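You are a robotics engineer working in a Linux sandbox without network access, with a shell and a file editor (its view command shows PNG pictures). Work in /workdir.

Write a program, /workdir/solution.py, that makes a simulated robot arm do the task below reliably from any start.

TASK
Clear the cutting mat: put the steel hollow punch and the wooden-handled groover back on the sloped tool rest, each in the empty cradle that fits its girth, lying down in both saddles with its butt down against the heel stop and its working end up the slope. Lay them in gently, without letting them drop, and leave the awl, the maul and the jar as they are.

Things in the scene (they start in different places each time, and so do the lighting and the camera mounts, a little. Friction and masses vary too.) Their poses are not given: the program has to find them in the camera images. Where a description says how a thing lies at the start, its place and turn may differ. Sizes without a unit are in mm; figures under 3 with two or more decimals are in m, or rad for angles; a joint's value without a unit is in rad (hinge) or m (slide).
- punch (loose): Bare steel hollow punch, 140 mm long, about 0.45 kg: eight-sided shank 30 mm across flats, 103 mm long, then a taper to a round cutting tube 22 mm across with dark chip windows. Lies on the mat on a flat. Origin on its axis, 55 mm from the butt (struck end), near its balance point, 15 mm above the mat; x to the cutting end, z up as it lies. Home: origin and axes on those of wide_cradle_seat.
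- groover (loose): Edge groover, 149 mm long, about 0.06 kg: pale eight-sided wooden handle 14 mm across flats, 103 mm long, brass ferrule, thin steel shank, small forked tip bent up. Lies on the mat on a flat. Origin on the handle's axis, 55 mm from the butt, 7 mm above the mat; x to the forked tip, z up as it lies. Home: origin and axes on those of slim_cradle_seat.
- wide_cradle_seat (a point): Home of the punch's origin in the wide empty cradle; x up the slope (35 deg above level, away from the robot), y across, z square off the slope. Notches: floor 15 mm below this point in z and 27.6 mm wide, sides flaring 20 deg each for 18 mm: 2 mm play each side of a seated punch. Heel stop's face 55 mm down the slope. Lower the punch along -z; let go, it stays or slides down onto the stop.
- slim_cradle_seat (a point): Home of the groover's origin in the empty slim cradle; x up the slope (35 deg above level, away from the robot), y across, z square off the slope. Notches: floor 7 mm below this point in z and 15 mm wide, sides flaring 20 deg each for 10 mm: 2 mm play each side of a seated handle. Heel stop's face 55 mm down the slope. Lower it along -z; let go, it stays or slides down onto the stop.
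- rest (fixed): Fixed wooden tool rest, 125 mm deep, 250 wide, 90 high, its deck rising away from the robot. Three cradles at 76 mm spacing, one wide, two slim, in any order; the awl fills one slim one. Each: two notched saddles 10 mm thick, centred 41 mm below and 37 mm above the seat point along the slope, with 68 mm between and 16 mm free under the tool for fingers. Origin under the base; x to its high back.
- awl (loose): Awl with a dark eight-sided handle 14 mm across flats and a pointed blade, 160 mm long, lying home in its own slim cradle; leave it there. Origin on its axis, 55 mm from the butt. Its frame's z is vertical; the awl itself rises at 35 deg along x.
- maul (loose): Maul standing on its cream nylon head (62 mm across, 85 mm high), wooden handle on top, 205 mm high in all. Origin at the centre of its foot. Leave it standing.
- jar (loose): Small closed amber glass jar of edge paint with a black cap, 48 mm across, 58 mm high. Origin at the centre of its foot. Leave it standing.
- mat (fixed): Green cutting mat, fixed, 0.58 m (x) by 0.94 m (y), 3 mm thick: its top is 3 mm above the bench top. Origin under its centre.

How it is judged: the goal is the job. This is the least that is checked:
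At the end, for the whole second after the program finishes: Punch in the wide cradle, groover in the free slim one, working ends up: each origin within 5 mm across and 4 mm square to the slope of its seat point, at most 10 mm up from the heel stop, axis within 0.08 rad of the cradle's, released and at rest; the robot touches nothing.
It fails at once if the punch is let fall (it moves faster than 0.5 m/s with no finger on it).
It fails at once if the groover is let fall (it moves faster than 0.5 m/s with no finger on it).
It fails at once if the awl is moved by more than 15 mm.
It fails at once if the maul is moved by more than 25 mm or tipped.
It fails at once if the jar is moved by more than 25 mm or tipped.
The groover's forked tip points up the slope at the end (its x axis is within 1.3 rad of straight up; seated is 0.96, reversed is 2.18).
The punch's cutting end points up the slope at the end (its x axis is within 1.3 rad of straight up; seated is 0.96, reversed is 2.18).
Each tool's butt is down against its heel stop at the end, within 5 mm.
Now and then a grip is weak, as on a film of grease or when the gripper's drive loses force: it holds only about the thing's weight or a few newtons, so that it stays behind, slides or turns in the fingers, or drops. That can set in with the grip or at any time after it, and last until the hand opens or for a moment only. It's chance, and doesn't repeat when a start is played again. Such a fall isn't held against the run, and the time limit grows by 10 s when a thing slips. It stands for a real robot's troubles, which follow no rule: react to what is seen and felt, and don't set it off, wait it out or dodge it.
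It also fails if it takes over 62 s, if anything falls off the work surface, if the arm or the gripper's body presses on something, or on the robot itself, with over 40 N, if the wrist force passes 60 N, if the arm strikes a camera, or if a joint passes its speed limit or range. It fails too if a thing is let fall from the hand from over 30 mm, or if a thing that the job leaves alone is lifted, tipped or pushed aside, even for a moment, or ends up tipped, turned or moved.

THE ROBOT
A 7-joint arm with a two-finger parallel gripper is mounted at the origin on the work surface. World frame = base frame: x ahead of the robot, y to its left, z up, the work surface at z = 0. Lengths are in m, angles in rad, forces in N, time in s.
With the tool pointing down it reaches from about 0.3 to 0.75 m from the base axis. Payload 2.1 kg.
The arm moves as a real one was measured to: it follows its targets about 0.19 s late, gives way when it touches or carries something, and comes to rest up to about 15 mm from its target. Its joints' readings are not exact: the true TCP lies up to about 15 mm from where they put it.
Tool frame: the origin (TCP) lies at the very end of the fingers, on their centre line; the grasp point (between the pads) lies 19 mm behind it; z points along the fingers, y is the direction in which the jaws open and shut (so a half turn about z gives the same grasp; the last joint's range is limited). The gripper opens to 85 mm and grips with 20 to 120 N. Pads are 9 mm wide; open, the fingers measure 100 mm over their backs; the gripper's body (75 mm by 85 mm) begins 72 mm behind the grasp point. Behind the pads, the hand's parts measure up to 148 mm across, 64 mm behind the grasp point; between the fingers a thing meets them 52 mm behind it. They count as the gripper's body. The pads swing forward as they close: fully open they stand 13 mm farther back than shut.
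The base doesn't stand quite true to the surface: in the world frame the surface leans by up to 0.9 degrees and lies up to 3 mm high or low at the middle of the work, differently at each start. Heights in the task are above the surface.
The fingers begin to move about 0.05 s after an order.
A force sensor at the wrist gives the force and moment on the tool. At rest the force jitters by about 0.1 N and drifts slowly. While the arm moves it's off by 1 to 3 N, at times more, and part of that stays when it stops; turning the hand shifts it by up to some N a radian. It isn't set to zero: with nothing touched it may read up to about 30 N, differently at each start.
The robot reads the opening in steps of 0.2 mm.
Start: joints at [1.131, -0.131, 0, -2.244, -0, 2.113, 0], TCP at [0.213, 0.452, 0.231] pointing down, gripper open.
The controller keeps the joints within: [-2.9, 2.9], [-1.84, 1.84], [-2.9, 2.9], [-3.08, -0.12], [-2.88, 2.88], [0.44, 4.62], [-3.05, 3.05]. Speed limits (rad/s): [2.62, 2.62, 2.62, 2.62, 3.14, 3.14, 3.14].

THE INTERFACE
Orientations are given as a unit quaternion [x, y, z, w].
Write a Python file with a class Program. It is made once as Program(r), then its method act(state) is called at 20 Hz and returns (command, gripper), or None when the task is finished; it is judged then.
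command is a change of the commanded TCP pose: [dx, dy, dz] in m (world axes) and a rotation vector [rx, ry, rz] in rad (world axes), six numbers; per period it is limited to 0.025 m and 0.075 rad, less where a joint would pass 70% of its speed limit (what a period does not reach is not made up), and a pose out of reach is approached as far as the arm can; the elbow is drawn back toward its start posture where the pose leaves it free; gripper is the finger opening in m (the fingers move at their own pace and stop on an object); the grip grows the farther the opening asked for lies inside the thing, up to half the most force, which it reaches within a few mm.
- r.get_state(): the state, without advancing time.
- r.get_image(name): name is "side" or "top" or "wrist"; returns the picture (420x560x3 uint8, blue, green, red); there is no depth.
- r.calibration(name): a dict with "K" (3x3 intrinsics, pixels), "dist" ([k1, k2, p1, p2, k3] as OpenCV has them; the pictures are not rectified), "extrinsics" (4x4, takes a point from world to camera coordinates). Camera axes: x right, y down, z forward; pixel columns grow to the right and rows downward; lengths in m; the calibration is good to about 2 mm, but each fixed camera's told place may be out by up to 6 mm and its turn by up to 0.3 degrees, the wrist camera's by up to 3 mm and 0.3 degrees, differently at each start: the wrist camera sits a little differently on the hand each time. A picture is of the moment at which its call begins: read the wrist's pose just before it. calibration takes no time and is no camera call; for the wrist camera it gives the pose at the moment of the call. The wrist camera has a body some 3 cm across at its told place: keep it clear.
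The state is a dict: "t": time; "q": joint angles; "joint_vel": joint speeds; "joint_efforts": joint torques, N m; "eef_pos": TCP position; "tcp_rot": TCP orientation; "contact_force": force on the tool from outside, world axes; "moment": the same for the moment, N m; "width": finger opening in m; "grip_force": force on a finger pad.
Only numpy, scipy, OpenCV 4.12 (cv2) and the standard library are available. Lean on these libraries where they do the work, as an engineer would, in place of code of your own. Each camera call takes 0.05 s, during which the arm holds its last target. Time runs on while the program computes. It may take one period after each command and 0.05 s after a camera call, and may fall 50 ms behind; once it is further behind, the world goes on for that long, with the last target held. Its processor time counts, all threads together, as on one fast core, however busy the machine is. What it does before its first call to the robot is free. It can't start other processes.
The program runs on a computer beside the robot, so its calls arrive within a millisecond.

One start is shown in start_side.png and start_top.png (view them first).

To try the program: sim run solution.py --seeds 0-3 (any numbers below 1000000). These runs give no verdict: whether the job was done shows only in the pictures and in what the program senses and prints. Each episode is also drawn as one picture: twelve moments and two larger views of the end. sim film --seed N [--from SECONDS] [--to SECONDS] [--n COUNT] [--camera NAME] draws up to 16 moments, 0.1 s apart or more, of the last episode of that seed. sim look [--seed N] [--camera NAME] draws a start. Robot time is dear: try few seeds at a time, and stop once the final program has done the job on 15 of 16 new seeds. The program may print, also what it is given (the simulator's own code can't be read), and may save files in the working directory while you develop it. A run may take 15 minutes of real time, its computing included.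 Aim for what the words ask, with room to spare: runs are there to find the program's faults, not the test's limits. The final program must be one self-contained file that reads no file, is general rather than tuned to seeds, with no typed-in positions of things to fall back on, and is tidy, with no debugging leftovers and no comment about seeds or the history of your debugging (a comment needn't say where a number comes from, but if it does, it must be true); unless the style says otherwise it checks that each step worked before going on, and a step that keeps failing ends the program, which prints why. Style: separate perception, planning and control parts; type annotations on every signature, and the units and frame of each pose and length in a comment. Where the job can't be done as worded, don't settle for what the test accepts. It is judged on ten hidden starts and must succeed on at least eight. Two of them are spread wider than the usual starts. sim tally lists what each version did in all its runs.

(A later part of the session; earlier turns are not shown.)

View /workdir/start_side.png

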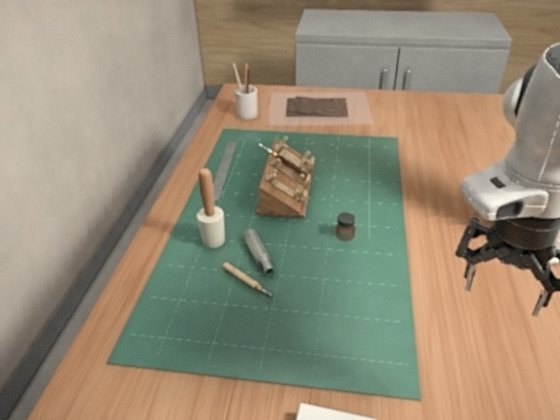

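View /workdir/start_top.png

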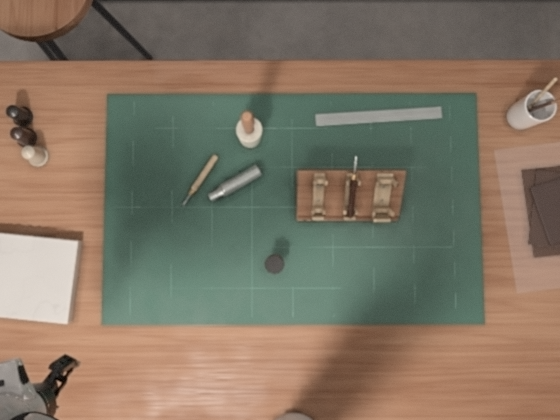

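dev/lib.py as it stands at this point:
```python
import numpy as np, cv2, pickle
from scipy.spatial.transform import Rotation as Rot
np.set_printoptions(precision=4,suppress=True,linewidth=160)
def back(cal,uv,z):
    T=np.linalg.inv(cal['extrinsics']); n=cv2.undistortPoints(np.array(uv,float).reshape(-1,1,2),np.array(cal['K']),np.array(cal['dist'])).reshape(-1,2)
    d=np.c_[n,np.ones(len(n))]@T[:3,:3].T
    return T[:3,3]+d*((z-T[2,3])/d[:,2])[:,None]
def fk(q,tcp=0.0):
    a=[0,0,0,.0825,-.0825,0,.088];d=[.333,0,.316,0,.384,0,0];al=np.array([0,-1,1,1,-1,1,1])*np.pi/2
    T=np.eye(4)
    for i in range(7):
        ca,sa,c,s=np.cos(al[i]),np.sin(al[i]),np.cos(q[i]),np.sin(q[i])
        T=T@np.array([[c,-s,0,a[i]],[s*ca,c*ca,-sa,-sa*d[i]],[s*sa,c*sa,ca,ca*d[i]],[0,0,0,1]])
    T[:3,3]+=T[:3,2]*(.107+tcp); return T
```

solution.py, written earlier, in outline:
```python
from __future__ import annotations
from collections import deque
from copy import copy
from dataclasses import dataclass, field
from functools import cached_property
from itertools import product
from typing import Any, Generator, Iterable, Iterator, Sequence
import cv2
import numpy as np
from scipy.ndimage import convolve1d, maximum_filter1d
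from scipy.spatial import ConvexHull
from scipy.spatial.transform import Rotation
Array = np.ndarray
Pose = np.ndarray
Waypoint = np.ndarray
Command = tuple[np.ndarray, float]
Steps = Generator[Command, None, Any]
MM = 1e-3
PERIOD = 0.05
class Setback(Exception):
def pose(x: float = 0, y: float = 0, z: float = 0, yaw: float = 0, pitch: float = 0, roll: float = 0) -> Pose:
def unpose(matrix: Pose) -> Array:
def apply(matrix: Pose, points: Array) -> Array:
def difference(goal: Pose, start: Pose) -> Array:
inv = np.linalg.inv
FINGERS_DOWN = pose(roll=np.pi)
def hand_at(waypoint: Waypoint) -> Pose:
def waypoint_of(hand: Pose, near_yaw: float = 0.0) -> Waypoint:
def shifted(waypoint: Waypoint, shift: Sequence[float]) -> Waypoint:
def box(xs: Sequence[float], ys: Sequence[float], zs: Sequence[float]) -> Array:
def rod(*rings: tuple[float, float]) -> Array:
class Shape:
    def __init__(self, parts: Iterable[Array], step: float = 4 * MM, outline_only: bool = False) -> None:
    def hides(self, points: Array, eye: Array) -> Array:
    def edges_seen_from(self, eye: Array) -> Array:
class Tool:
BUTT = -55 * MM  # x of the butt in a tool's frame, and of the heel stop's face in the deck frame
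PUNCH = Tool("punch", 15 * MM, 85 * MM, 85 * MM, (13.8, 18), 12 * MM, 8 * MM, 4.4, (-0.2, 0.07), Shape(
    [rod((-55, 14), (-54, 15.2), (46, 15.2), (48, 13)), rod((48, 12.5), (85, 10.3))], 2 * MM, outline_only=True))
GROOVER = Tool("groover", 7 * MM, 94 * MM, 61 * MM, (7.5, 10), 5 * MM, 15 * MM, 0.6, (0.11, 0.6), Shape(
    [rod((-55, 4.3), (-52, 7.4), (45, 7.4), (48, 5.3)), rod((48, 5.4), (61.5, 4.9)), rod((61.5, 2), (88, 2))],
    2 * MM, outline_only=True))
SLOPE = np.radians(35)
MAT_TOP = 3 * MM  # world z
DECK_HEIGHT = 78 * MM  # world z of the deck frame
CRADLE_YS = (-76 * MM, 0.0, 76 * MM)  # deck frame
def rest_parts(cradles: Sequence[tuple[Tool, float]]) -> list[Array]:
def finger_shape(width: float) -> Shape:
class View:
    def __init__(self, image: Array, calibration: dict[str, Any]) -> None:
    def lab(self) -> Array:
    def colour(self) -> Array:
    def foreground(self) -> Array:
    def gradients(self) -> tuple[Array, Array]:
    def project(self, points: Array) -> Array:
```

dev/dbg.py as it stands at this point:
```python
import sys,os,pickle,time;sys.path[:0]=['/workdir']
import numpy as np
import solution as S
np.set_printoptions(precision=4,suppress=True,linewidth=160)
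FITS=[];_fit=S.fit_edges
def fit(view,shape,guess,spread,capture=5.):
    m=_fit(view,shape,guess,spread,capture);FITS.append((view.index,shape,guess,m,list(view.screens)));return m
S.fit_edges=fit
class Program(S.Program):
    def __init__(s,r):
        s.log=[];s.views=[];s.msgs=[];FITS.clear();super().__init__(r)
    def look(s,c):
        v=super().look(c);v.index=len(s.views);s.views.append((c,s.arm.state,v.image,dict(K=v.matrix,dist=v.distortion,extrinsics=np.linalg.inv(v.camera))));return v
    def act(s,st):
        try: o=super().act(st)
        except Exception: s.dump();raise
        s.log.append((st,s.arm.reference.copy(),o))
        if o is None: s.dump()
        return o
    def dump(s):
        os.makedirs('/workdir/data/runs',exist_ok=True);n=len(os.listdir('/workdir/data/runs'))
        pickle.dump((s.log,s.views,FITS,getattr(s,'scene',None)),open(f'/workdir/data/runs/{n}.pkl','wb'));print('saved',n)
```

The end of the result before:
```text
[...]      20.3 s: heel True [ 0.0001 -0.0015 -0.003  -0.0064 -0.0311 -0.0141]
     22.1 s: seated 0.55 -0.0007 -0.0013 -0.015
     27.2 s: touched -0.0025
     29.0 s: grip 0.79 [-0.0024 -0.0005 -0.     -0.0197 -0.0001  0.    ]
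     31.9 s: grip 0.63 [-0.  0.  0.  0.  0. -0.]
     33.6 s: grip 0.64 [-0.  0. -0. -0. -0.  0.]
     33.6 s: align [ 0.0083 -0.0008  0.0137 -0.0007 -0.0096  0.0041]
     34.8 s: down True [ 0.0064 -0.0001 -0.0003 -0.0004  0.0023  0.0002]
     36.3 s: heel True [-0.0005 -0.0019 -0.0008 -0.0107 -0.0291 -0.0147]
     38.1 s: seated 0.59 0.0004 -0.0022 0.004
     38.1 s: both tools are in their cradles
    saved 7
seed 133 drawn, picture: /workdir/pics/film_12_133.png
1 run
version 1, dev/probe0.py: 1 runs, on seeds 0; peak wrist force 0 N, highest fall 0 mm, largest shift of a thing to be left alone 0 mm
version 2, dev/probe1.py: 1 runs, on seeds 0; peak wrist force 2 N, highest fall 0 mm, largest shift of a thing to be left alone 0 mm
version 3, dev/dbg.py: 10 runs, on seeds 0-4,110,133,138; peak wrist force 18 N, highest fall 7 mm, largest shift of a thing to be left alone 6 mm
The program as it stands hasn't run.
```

```bash
cd /workdir; sed -i 's/if o is None: s.dump()/if o is None or (st["t"]>60.5 and not hasattr(s,"d")): s.dump();s.d=1/' dev/dbg.py; python3 dev/show.py 8; sim film --seed 138 --from 9 --to 37 --n 16 --camera wrist;  sim film --seed 110 --from 5 --to 20 --n 16 --camera side
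```

View /workdir/m.png

```text
picture: /workdir/pics/part_0_138.png
picture: /workdir/pics/part_1_110.png
```

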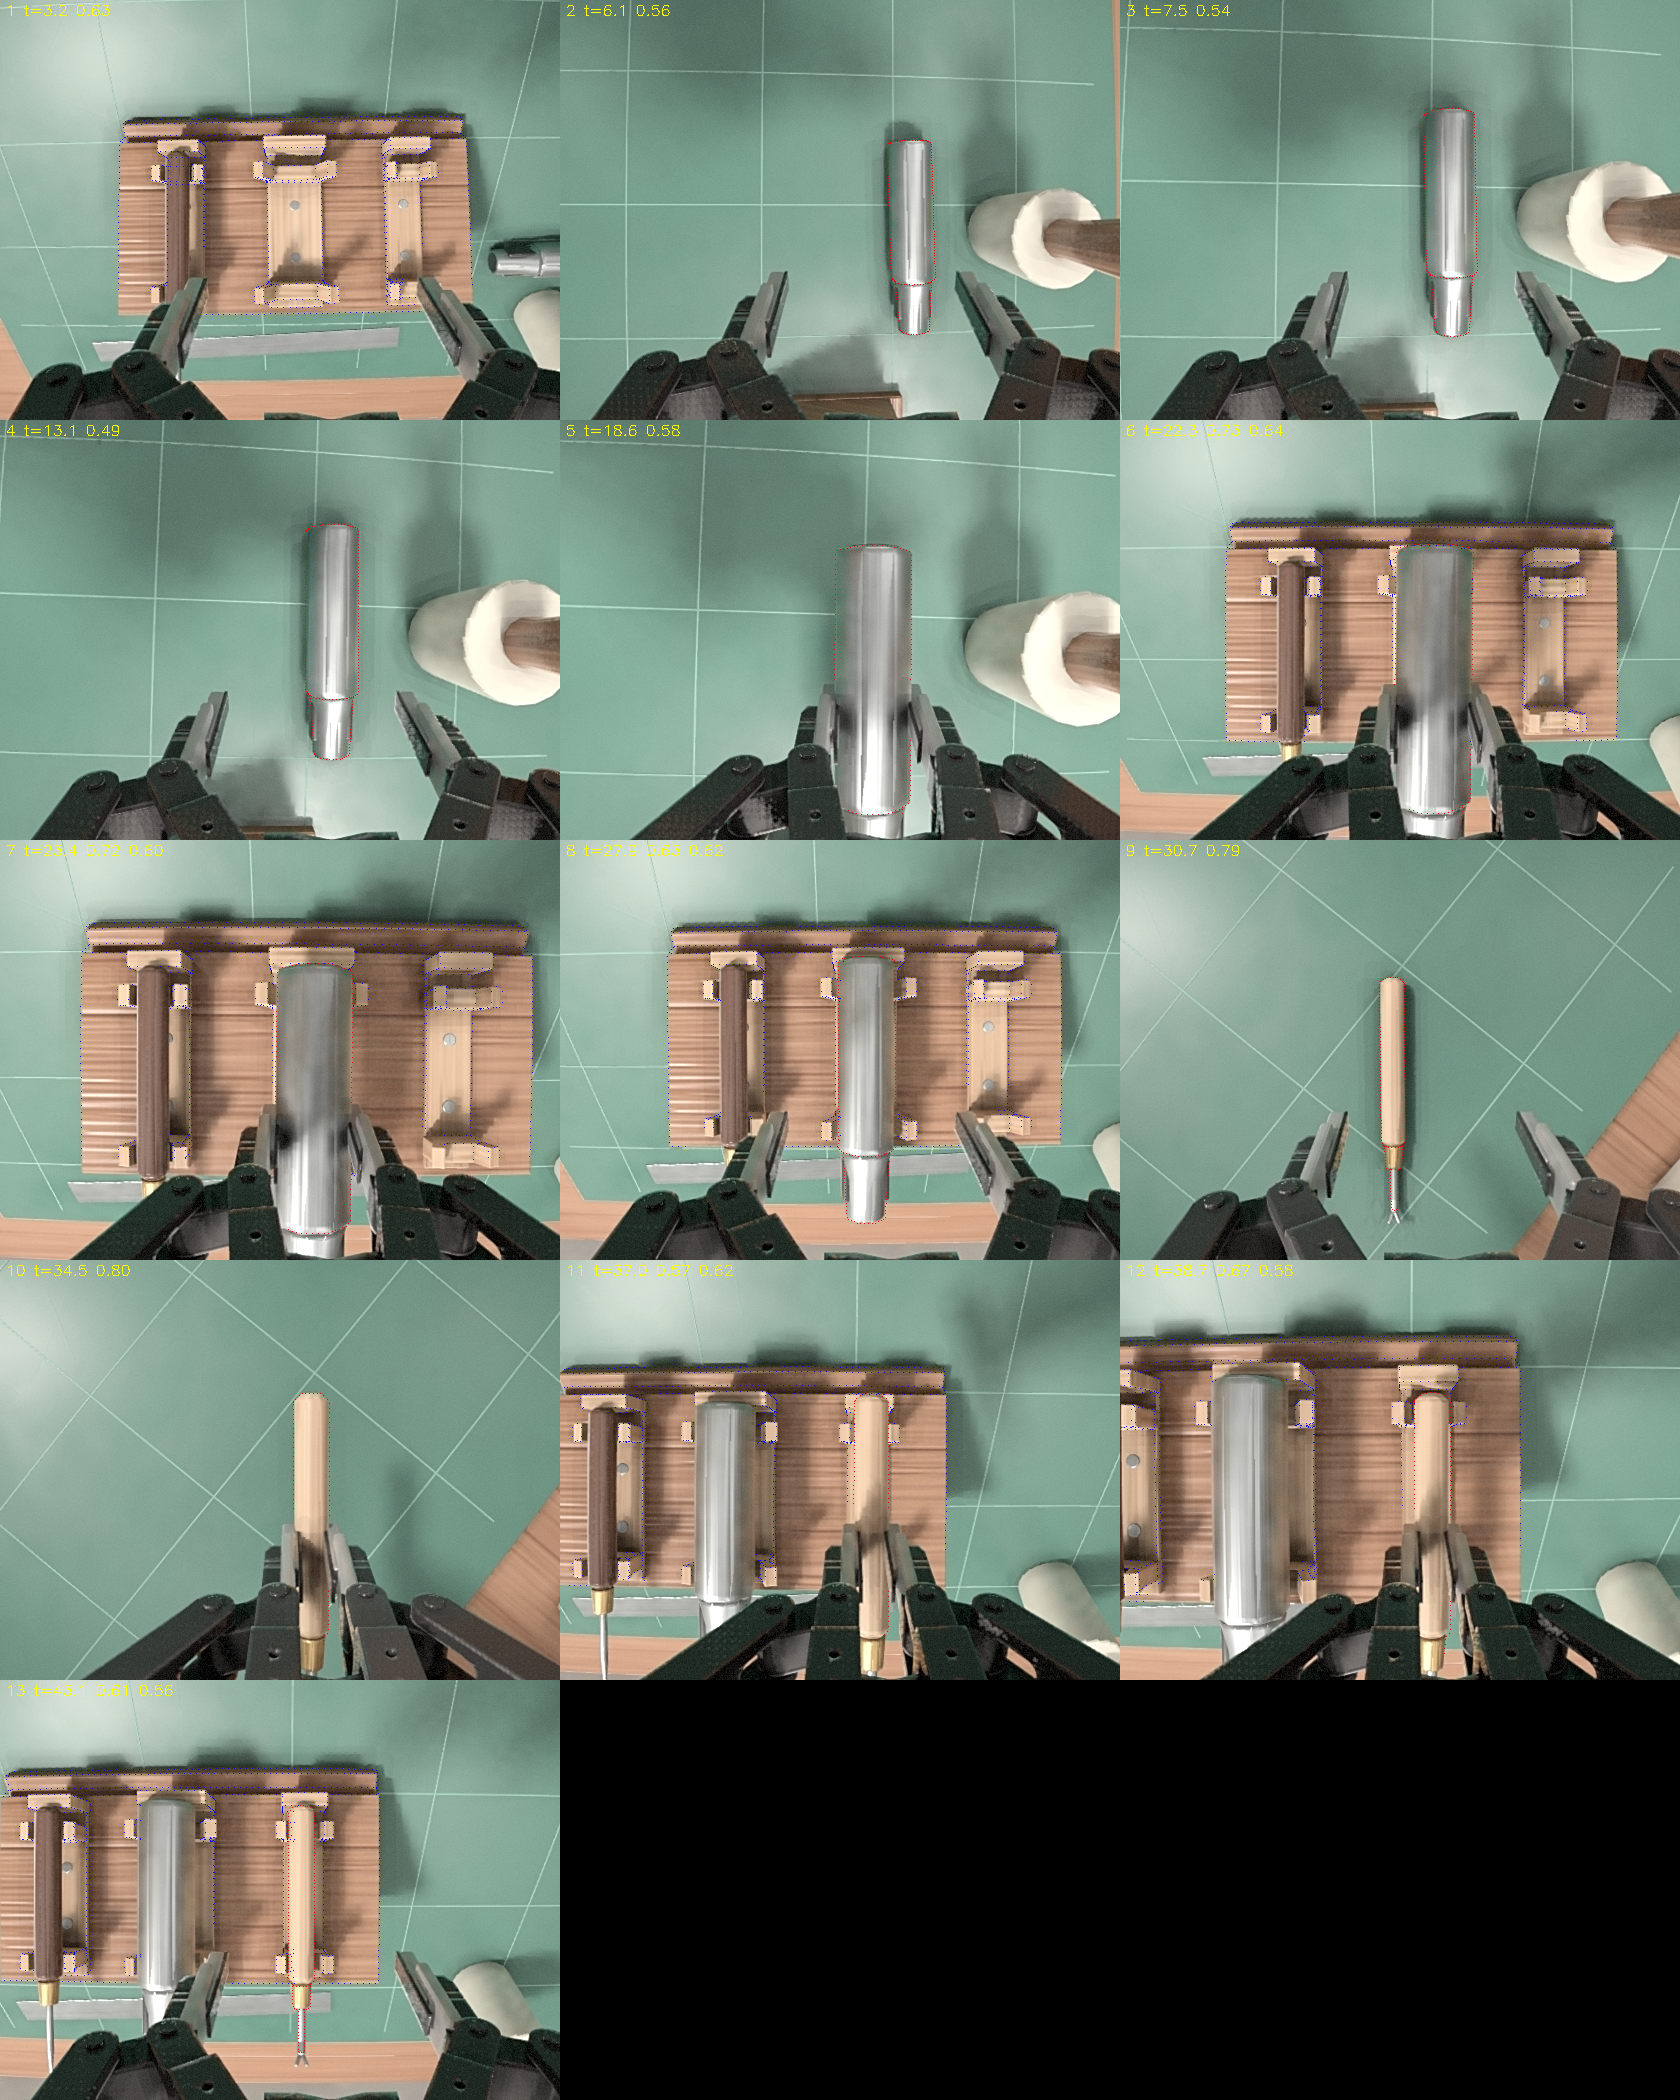

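View /workdir/p.png

View /workdir/pics/part_0_138.png

View /workdir/pics/film_11_138.png

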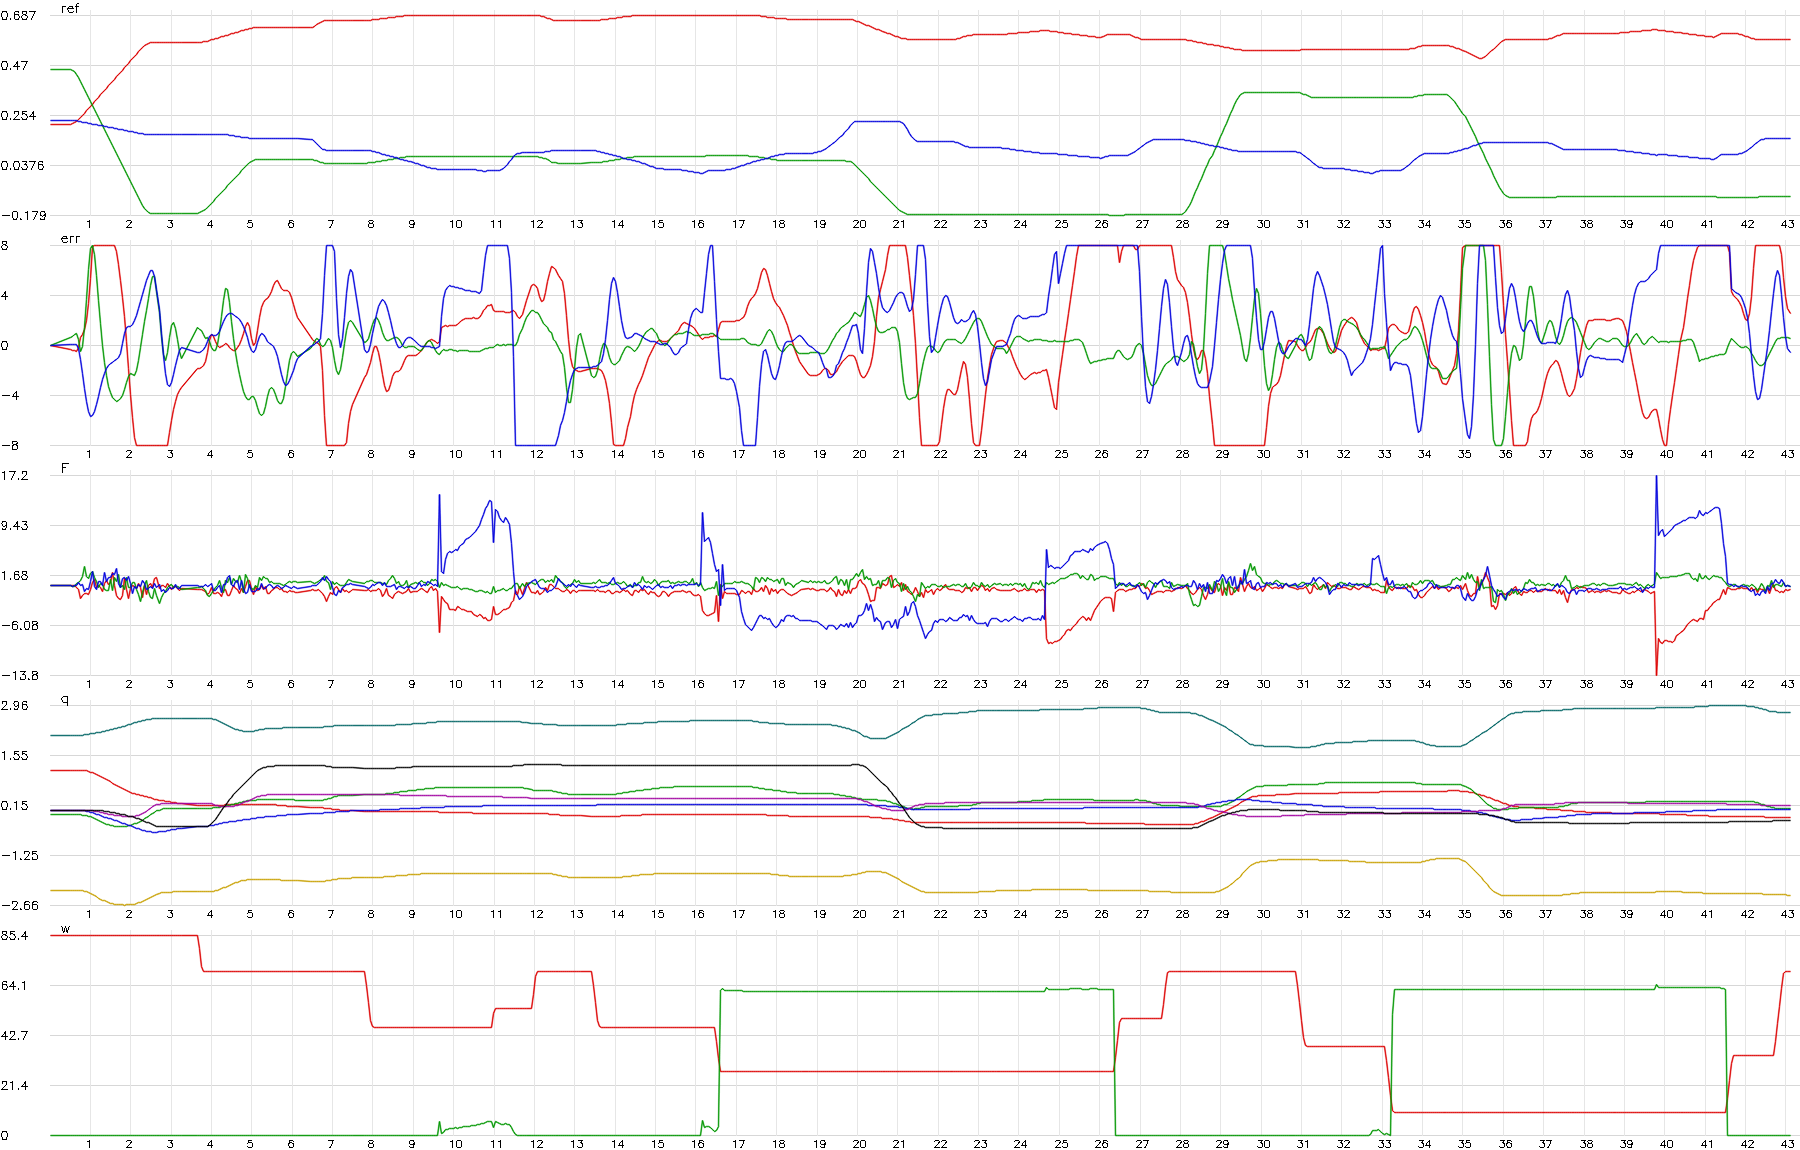

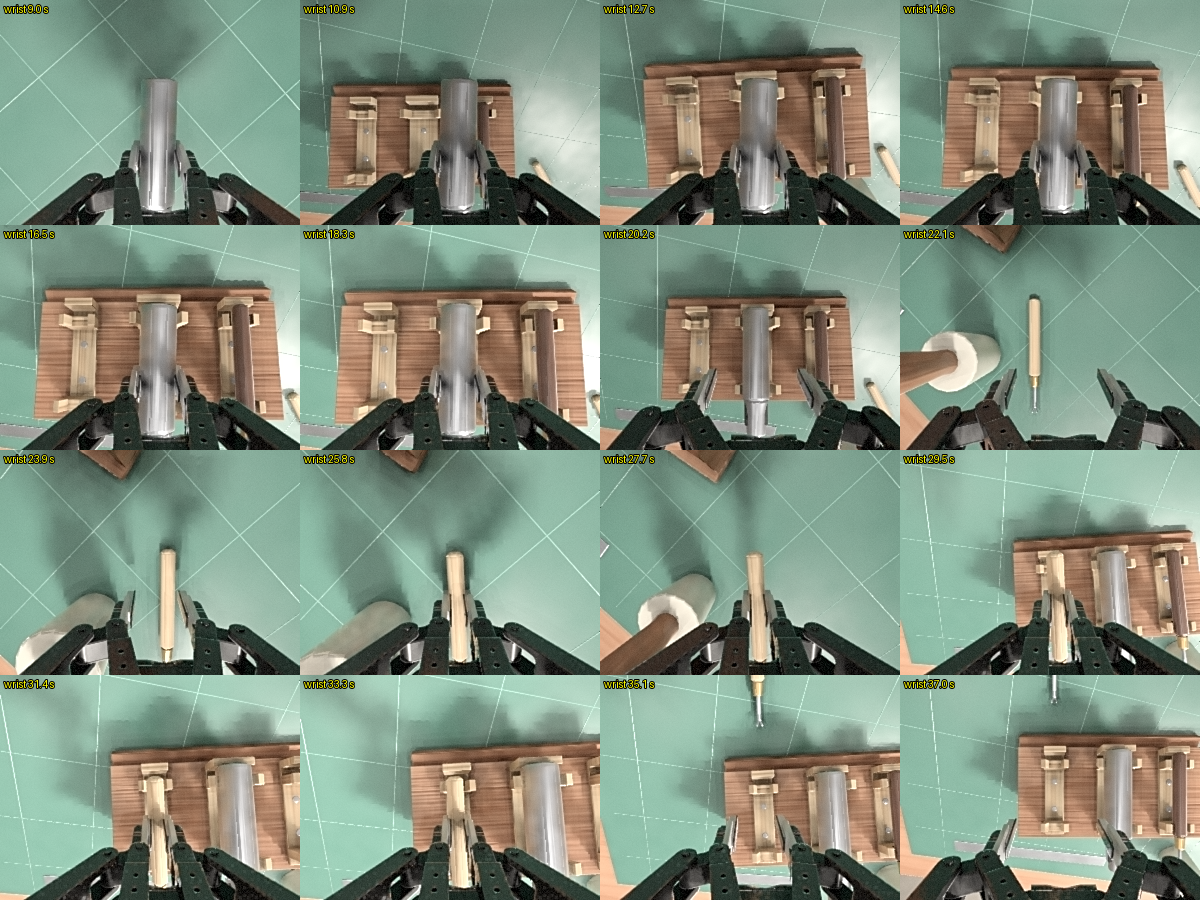

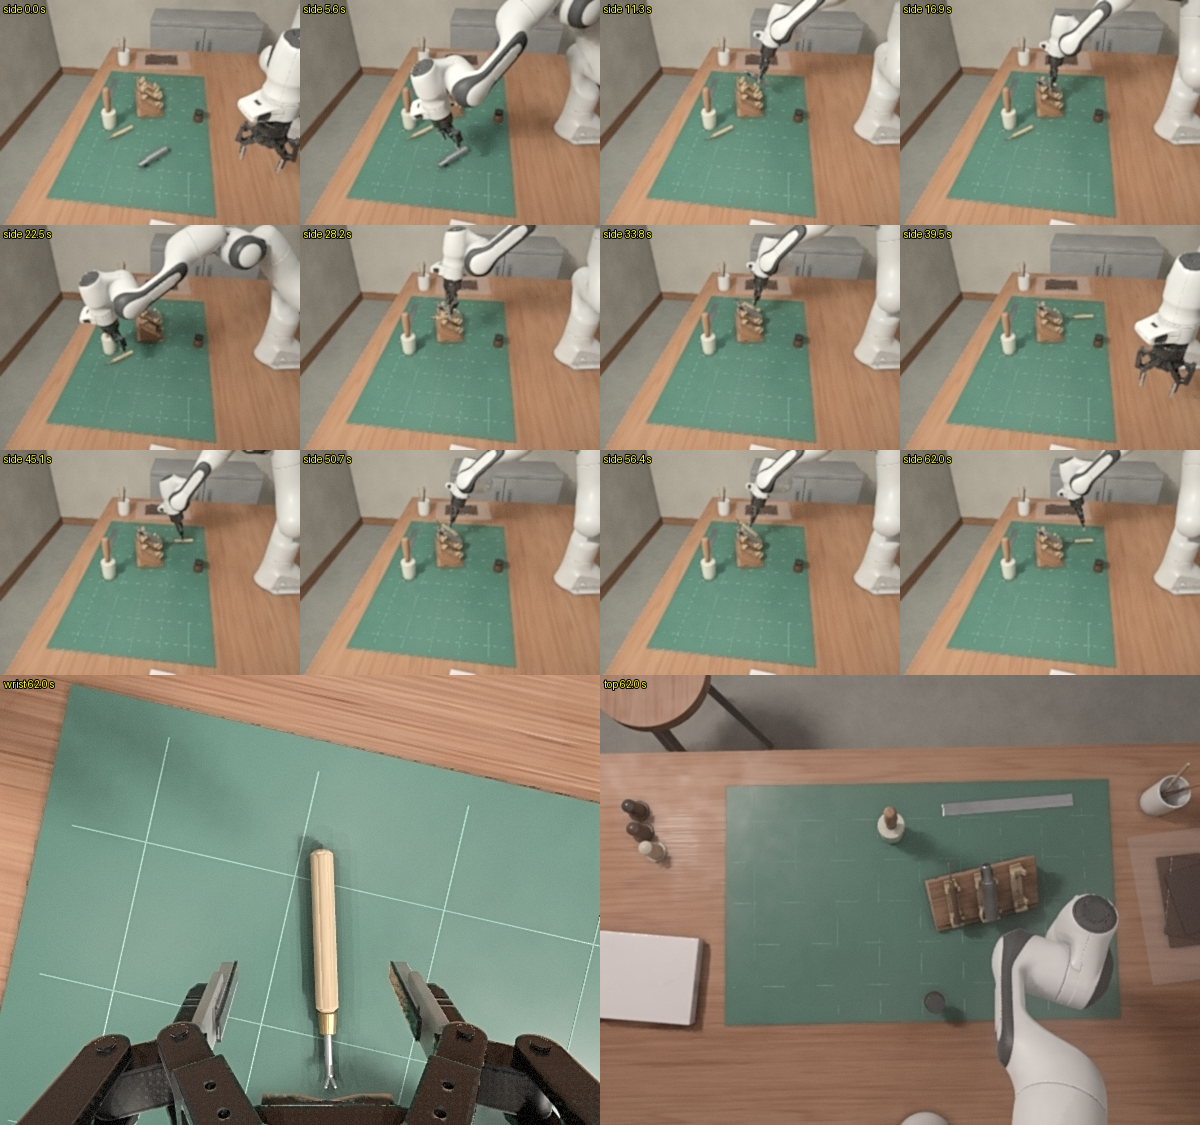

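```bash
cd /workdir; sim film --seed 138 --from 21 --to 29 --n 16 --camera side; python3 - <<'E'
import sys;sys.path[:0]=['dev','.']
from lib import *;import solution as S
a=cv2.imread('data/tops/top_138.png');b=cv2.resize(cv2.imread('pics/film_11_138.png')[675:,600:],(560,420))
c=lambda I:cv2.resize(I[100:240,230:420],None,fx=4,fy=4,interpolation=cv2.INTER_CUBIC)
log,views,fits,sc=pickle.load(open('data/runs/8.pkl','rb'))
for f in fits:
    if f[0] in(2,3,4): print(f[0],S.unpose(f[2]),S.unpose(f[3].placed))
v=S.View(*views[3][2:]);y=v.colour[...,2];L=v.foreground*np.clip((.07-y)/.04+.5,0,1)
cv2.imwrite('a.png',np.vstack([np.hstack([c(a),c(b)]),cv2.resize(np.hstack([v.image,np.dstack([L*255]*3).astype(np.uint8)]),(1520,570))]))
for n in (1,2,3,4,5,6,7,8):
    log=pickle.load(open(f'data/runs/{n}.pkl','rb'))[0];F=np.array([l[0]['contact_force'] for l in log]);d=np.linalg.norm((F-F[0])[:,:2],axis=1)
    print(n,[(round(l[0]['t'],1),round(x,1)) for l,x in zip(log,d) if x>4.5 and l[0]['eef_pos'][1]>-0.02 and l[0]['eef_pos'][2]>.03])
E
```

View /workdir/a.png

```text
picture: /workdir/pics/part_2_138.png
2 [ 0.6871  0.0748  0.0236 -1.5508  0.      0.    ] [ 0.6856  0.0757  0.0235 -1.5341 -0.0001 -0.    ]
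3 [ 0.6877  0.076   0.0232 -1.5741 -0.0001  0.    ] [ 0.685   0.0762  0.0228 -1.5358 -0.0001 -0.    ]
4 [ 0.6867  0.0758  0.0231 -1.5558 -0.0001  0.    ] [ 0.6847  0.0763  0.0229 -1.5331 -0.0001 -0.    ]
1 []
2 [(0.8, np.float64(4.7))]
3 []
4 []
5 []
6 []
7 []
8 []
```

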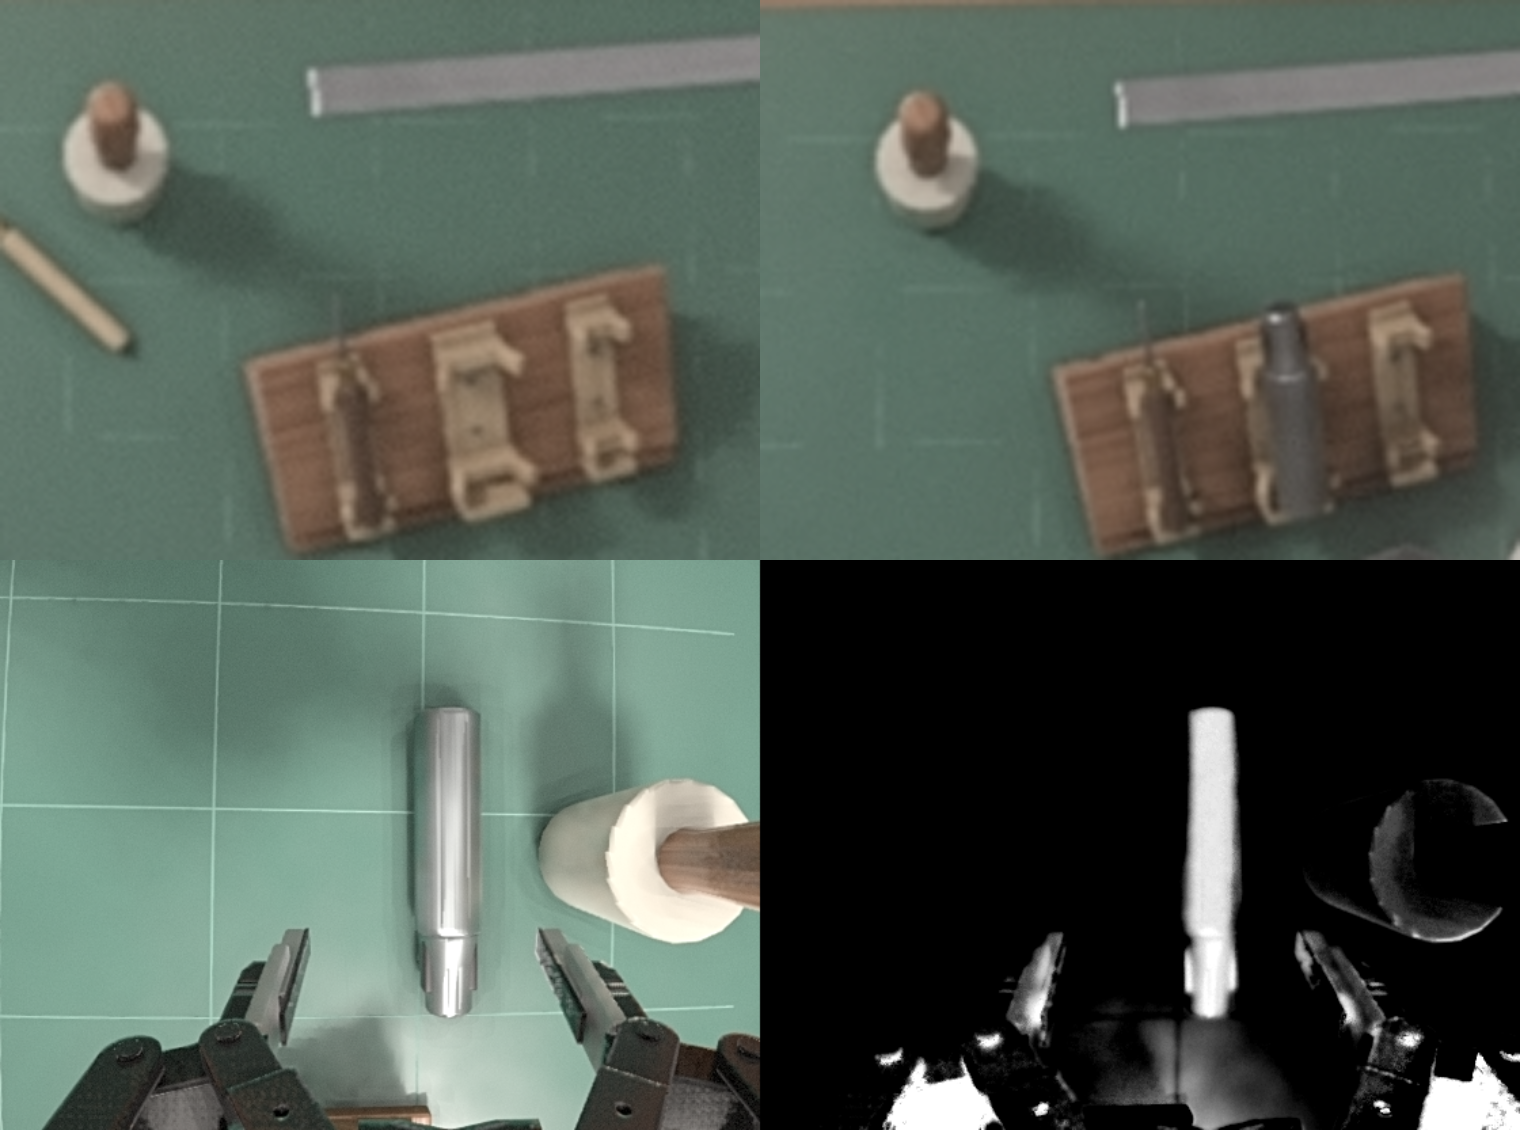

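```bash
cd /workdir; sim film --seed 110 --from 9.3 --to 11.8 --n 4 --camera top; python3 - <<'E'
import sys;sys.path[:0]=['dev','.']
from lib import *;import solution as S
log,views,fits,sc=pickle.load(open('data/runs/8.pkl','rb'))
def hand(st):
    H=S.pose(*st['eef_pos']);H[:3,:3]=Rot.from_quat(st['tcp_rot']).as_matrix();return H
top=S.View(*views[0][2:]);g=S.find_on_mat(top,S.PUNCH);T=[f for f in fits if f[0]==2][0][3].placed
print('maul top',sc.maul,'err',(T-g)[:3,3],'believed',sc.maul+(T-g)[:3,3])
ims=[]
for i in (2,3,4):
    v=S.View(*views[i][2:]);I=v.image.copy();m=sc.maul+(T-g)[:3,3];a=np.linspace(0,6.28,60)
    for z,r in ((.008,.031),(.093,.031),(.093,.011),(.15,.014)):
        for x,y in v.project(np.c_[m[0]+r*np.cos(a),m[1]+r*np.sin(a),a*0+z]): cv2.circle(I,(int(x),int(y)),1,(0,0,255),-1)
    ims.append(cv2.resize(I[120:340,300:560],None,fx=2.2,fy=2.2))
cv2.imwrite('a.png',np.hstack(ims))
for l in log:
    if 9.5<l[0]['t']<9.8 or 16<l[0]['t']<16.25: print(round(l[0]['t'],2),S.waypoint_of(hand(l[0])),l[0]['contact_force']-log[0][0]['contact_force'],l[0]['moment']-log[150][0]['moment'],S.apply(S.inv(hand(l[0])),np.r_[m[:2],.093]))
E
```

View /workdir/a.png

```text
picture: /workdir/pics/part_3_110.png
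maul top [0.753  0.0793 0.055 ] err [ 0.0147 -0.0158  0.0055] believed [0.7677 0.0635 0.0605]
9.54 [ 0.6867  0.0759  0.0298 -1.5033  0.293   0.1231] [-0.3893  1.0388  0.1991] [-0.0055  0.0147  0.0088] [-0.0012 -0.0875 -0.0553]
9.59 [ 0.6866  0.0756  0.027  -1.5044  0.293   0.1226] [-0.8757  0.7057 -0.1173] [-0.0046  0.0123  0.0121] [-0.0023 -0.0879 -0.0579]
9.64 [ 0.6867  0.0756  0.0246 -1.5051  0.293   0.1226] [-7.2608 -0.3267 14.1442] [1.1453 0.0256 0.4383] [-0.0032 -0.0881 -0.0602]
9.69 [ 0.6878  0.0758  0.0249 -1.5047  0.2936  0.1262] [-1.65    0.4775  2.1913] [0.0349 0.0846 0.0382] [-0.0029 -0.0871 -0.0597]
9.74 [ 0.6879  0.0759  0.025  -1.5039  0.2941  0.1264] [-2.0679  0.0159  1.9772] [0.0087 0.1292 0.0496] [-0.0028 -0.087  -0.0598]
9.79 [ 0.6879  0.0759  0.0247 -1.5034  0.2943  0.1266] [-2.6405  0.1613  4.0957] [0.2492 0.0911 0.1246] [-0.0029 -0.087  -0.0599]
16.02 [ 0.6872  0.0771  0.015  -1.5051  0.2966  0.1236] [-1.4361  0.4588  0.3482] [0.0009 0.069  0.0276] [-0.0047 -0.0887 -0.0697]
16.07 [ 0.6869  0.0771  0.0134 -1.5046  0.2961  0.1232] [-1.3284 -0.0791  0.0219] [0.0157 0.0934 0.044 ] [-0.0051 -0.0891 -0.0712]
16.12 [ 0.6867  0.0771  0.0118 -1.5038  0.2957  0.123 ] [-1.6043  0.5094  0.2524] [0.0076 0.1318 0.0547] [-0.0055 -0.0895 -0.0728]
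16.17 [ 0.6866  0.0771  0.0102 -1.5029  0.2954  0.1232] [-3.7884 -0.2907 11.3231] [0.9043 0.6666 0.2295] [-0.0058 -0.0898 -0.0742]
16.22 [ 0.6867  0.0772  0.0103 -1.5025  0.2953  0.1237] [-4.3429 -0.7207  6.8898] [0.245  0.9883 0.3243] [-0.0057 -0.0897 -0.0742]
```

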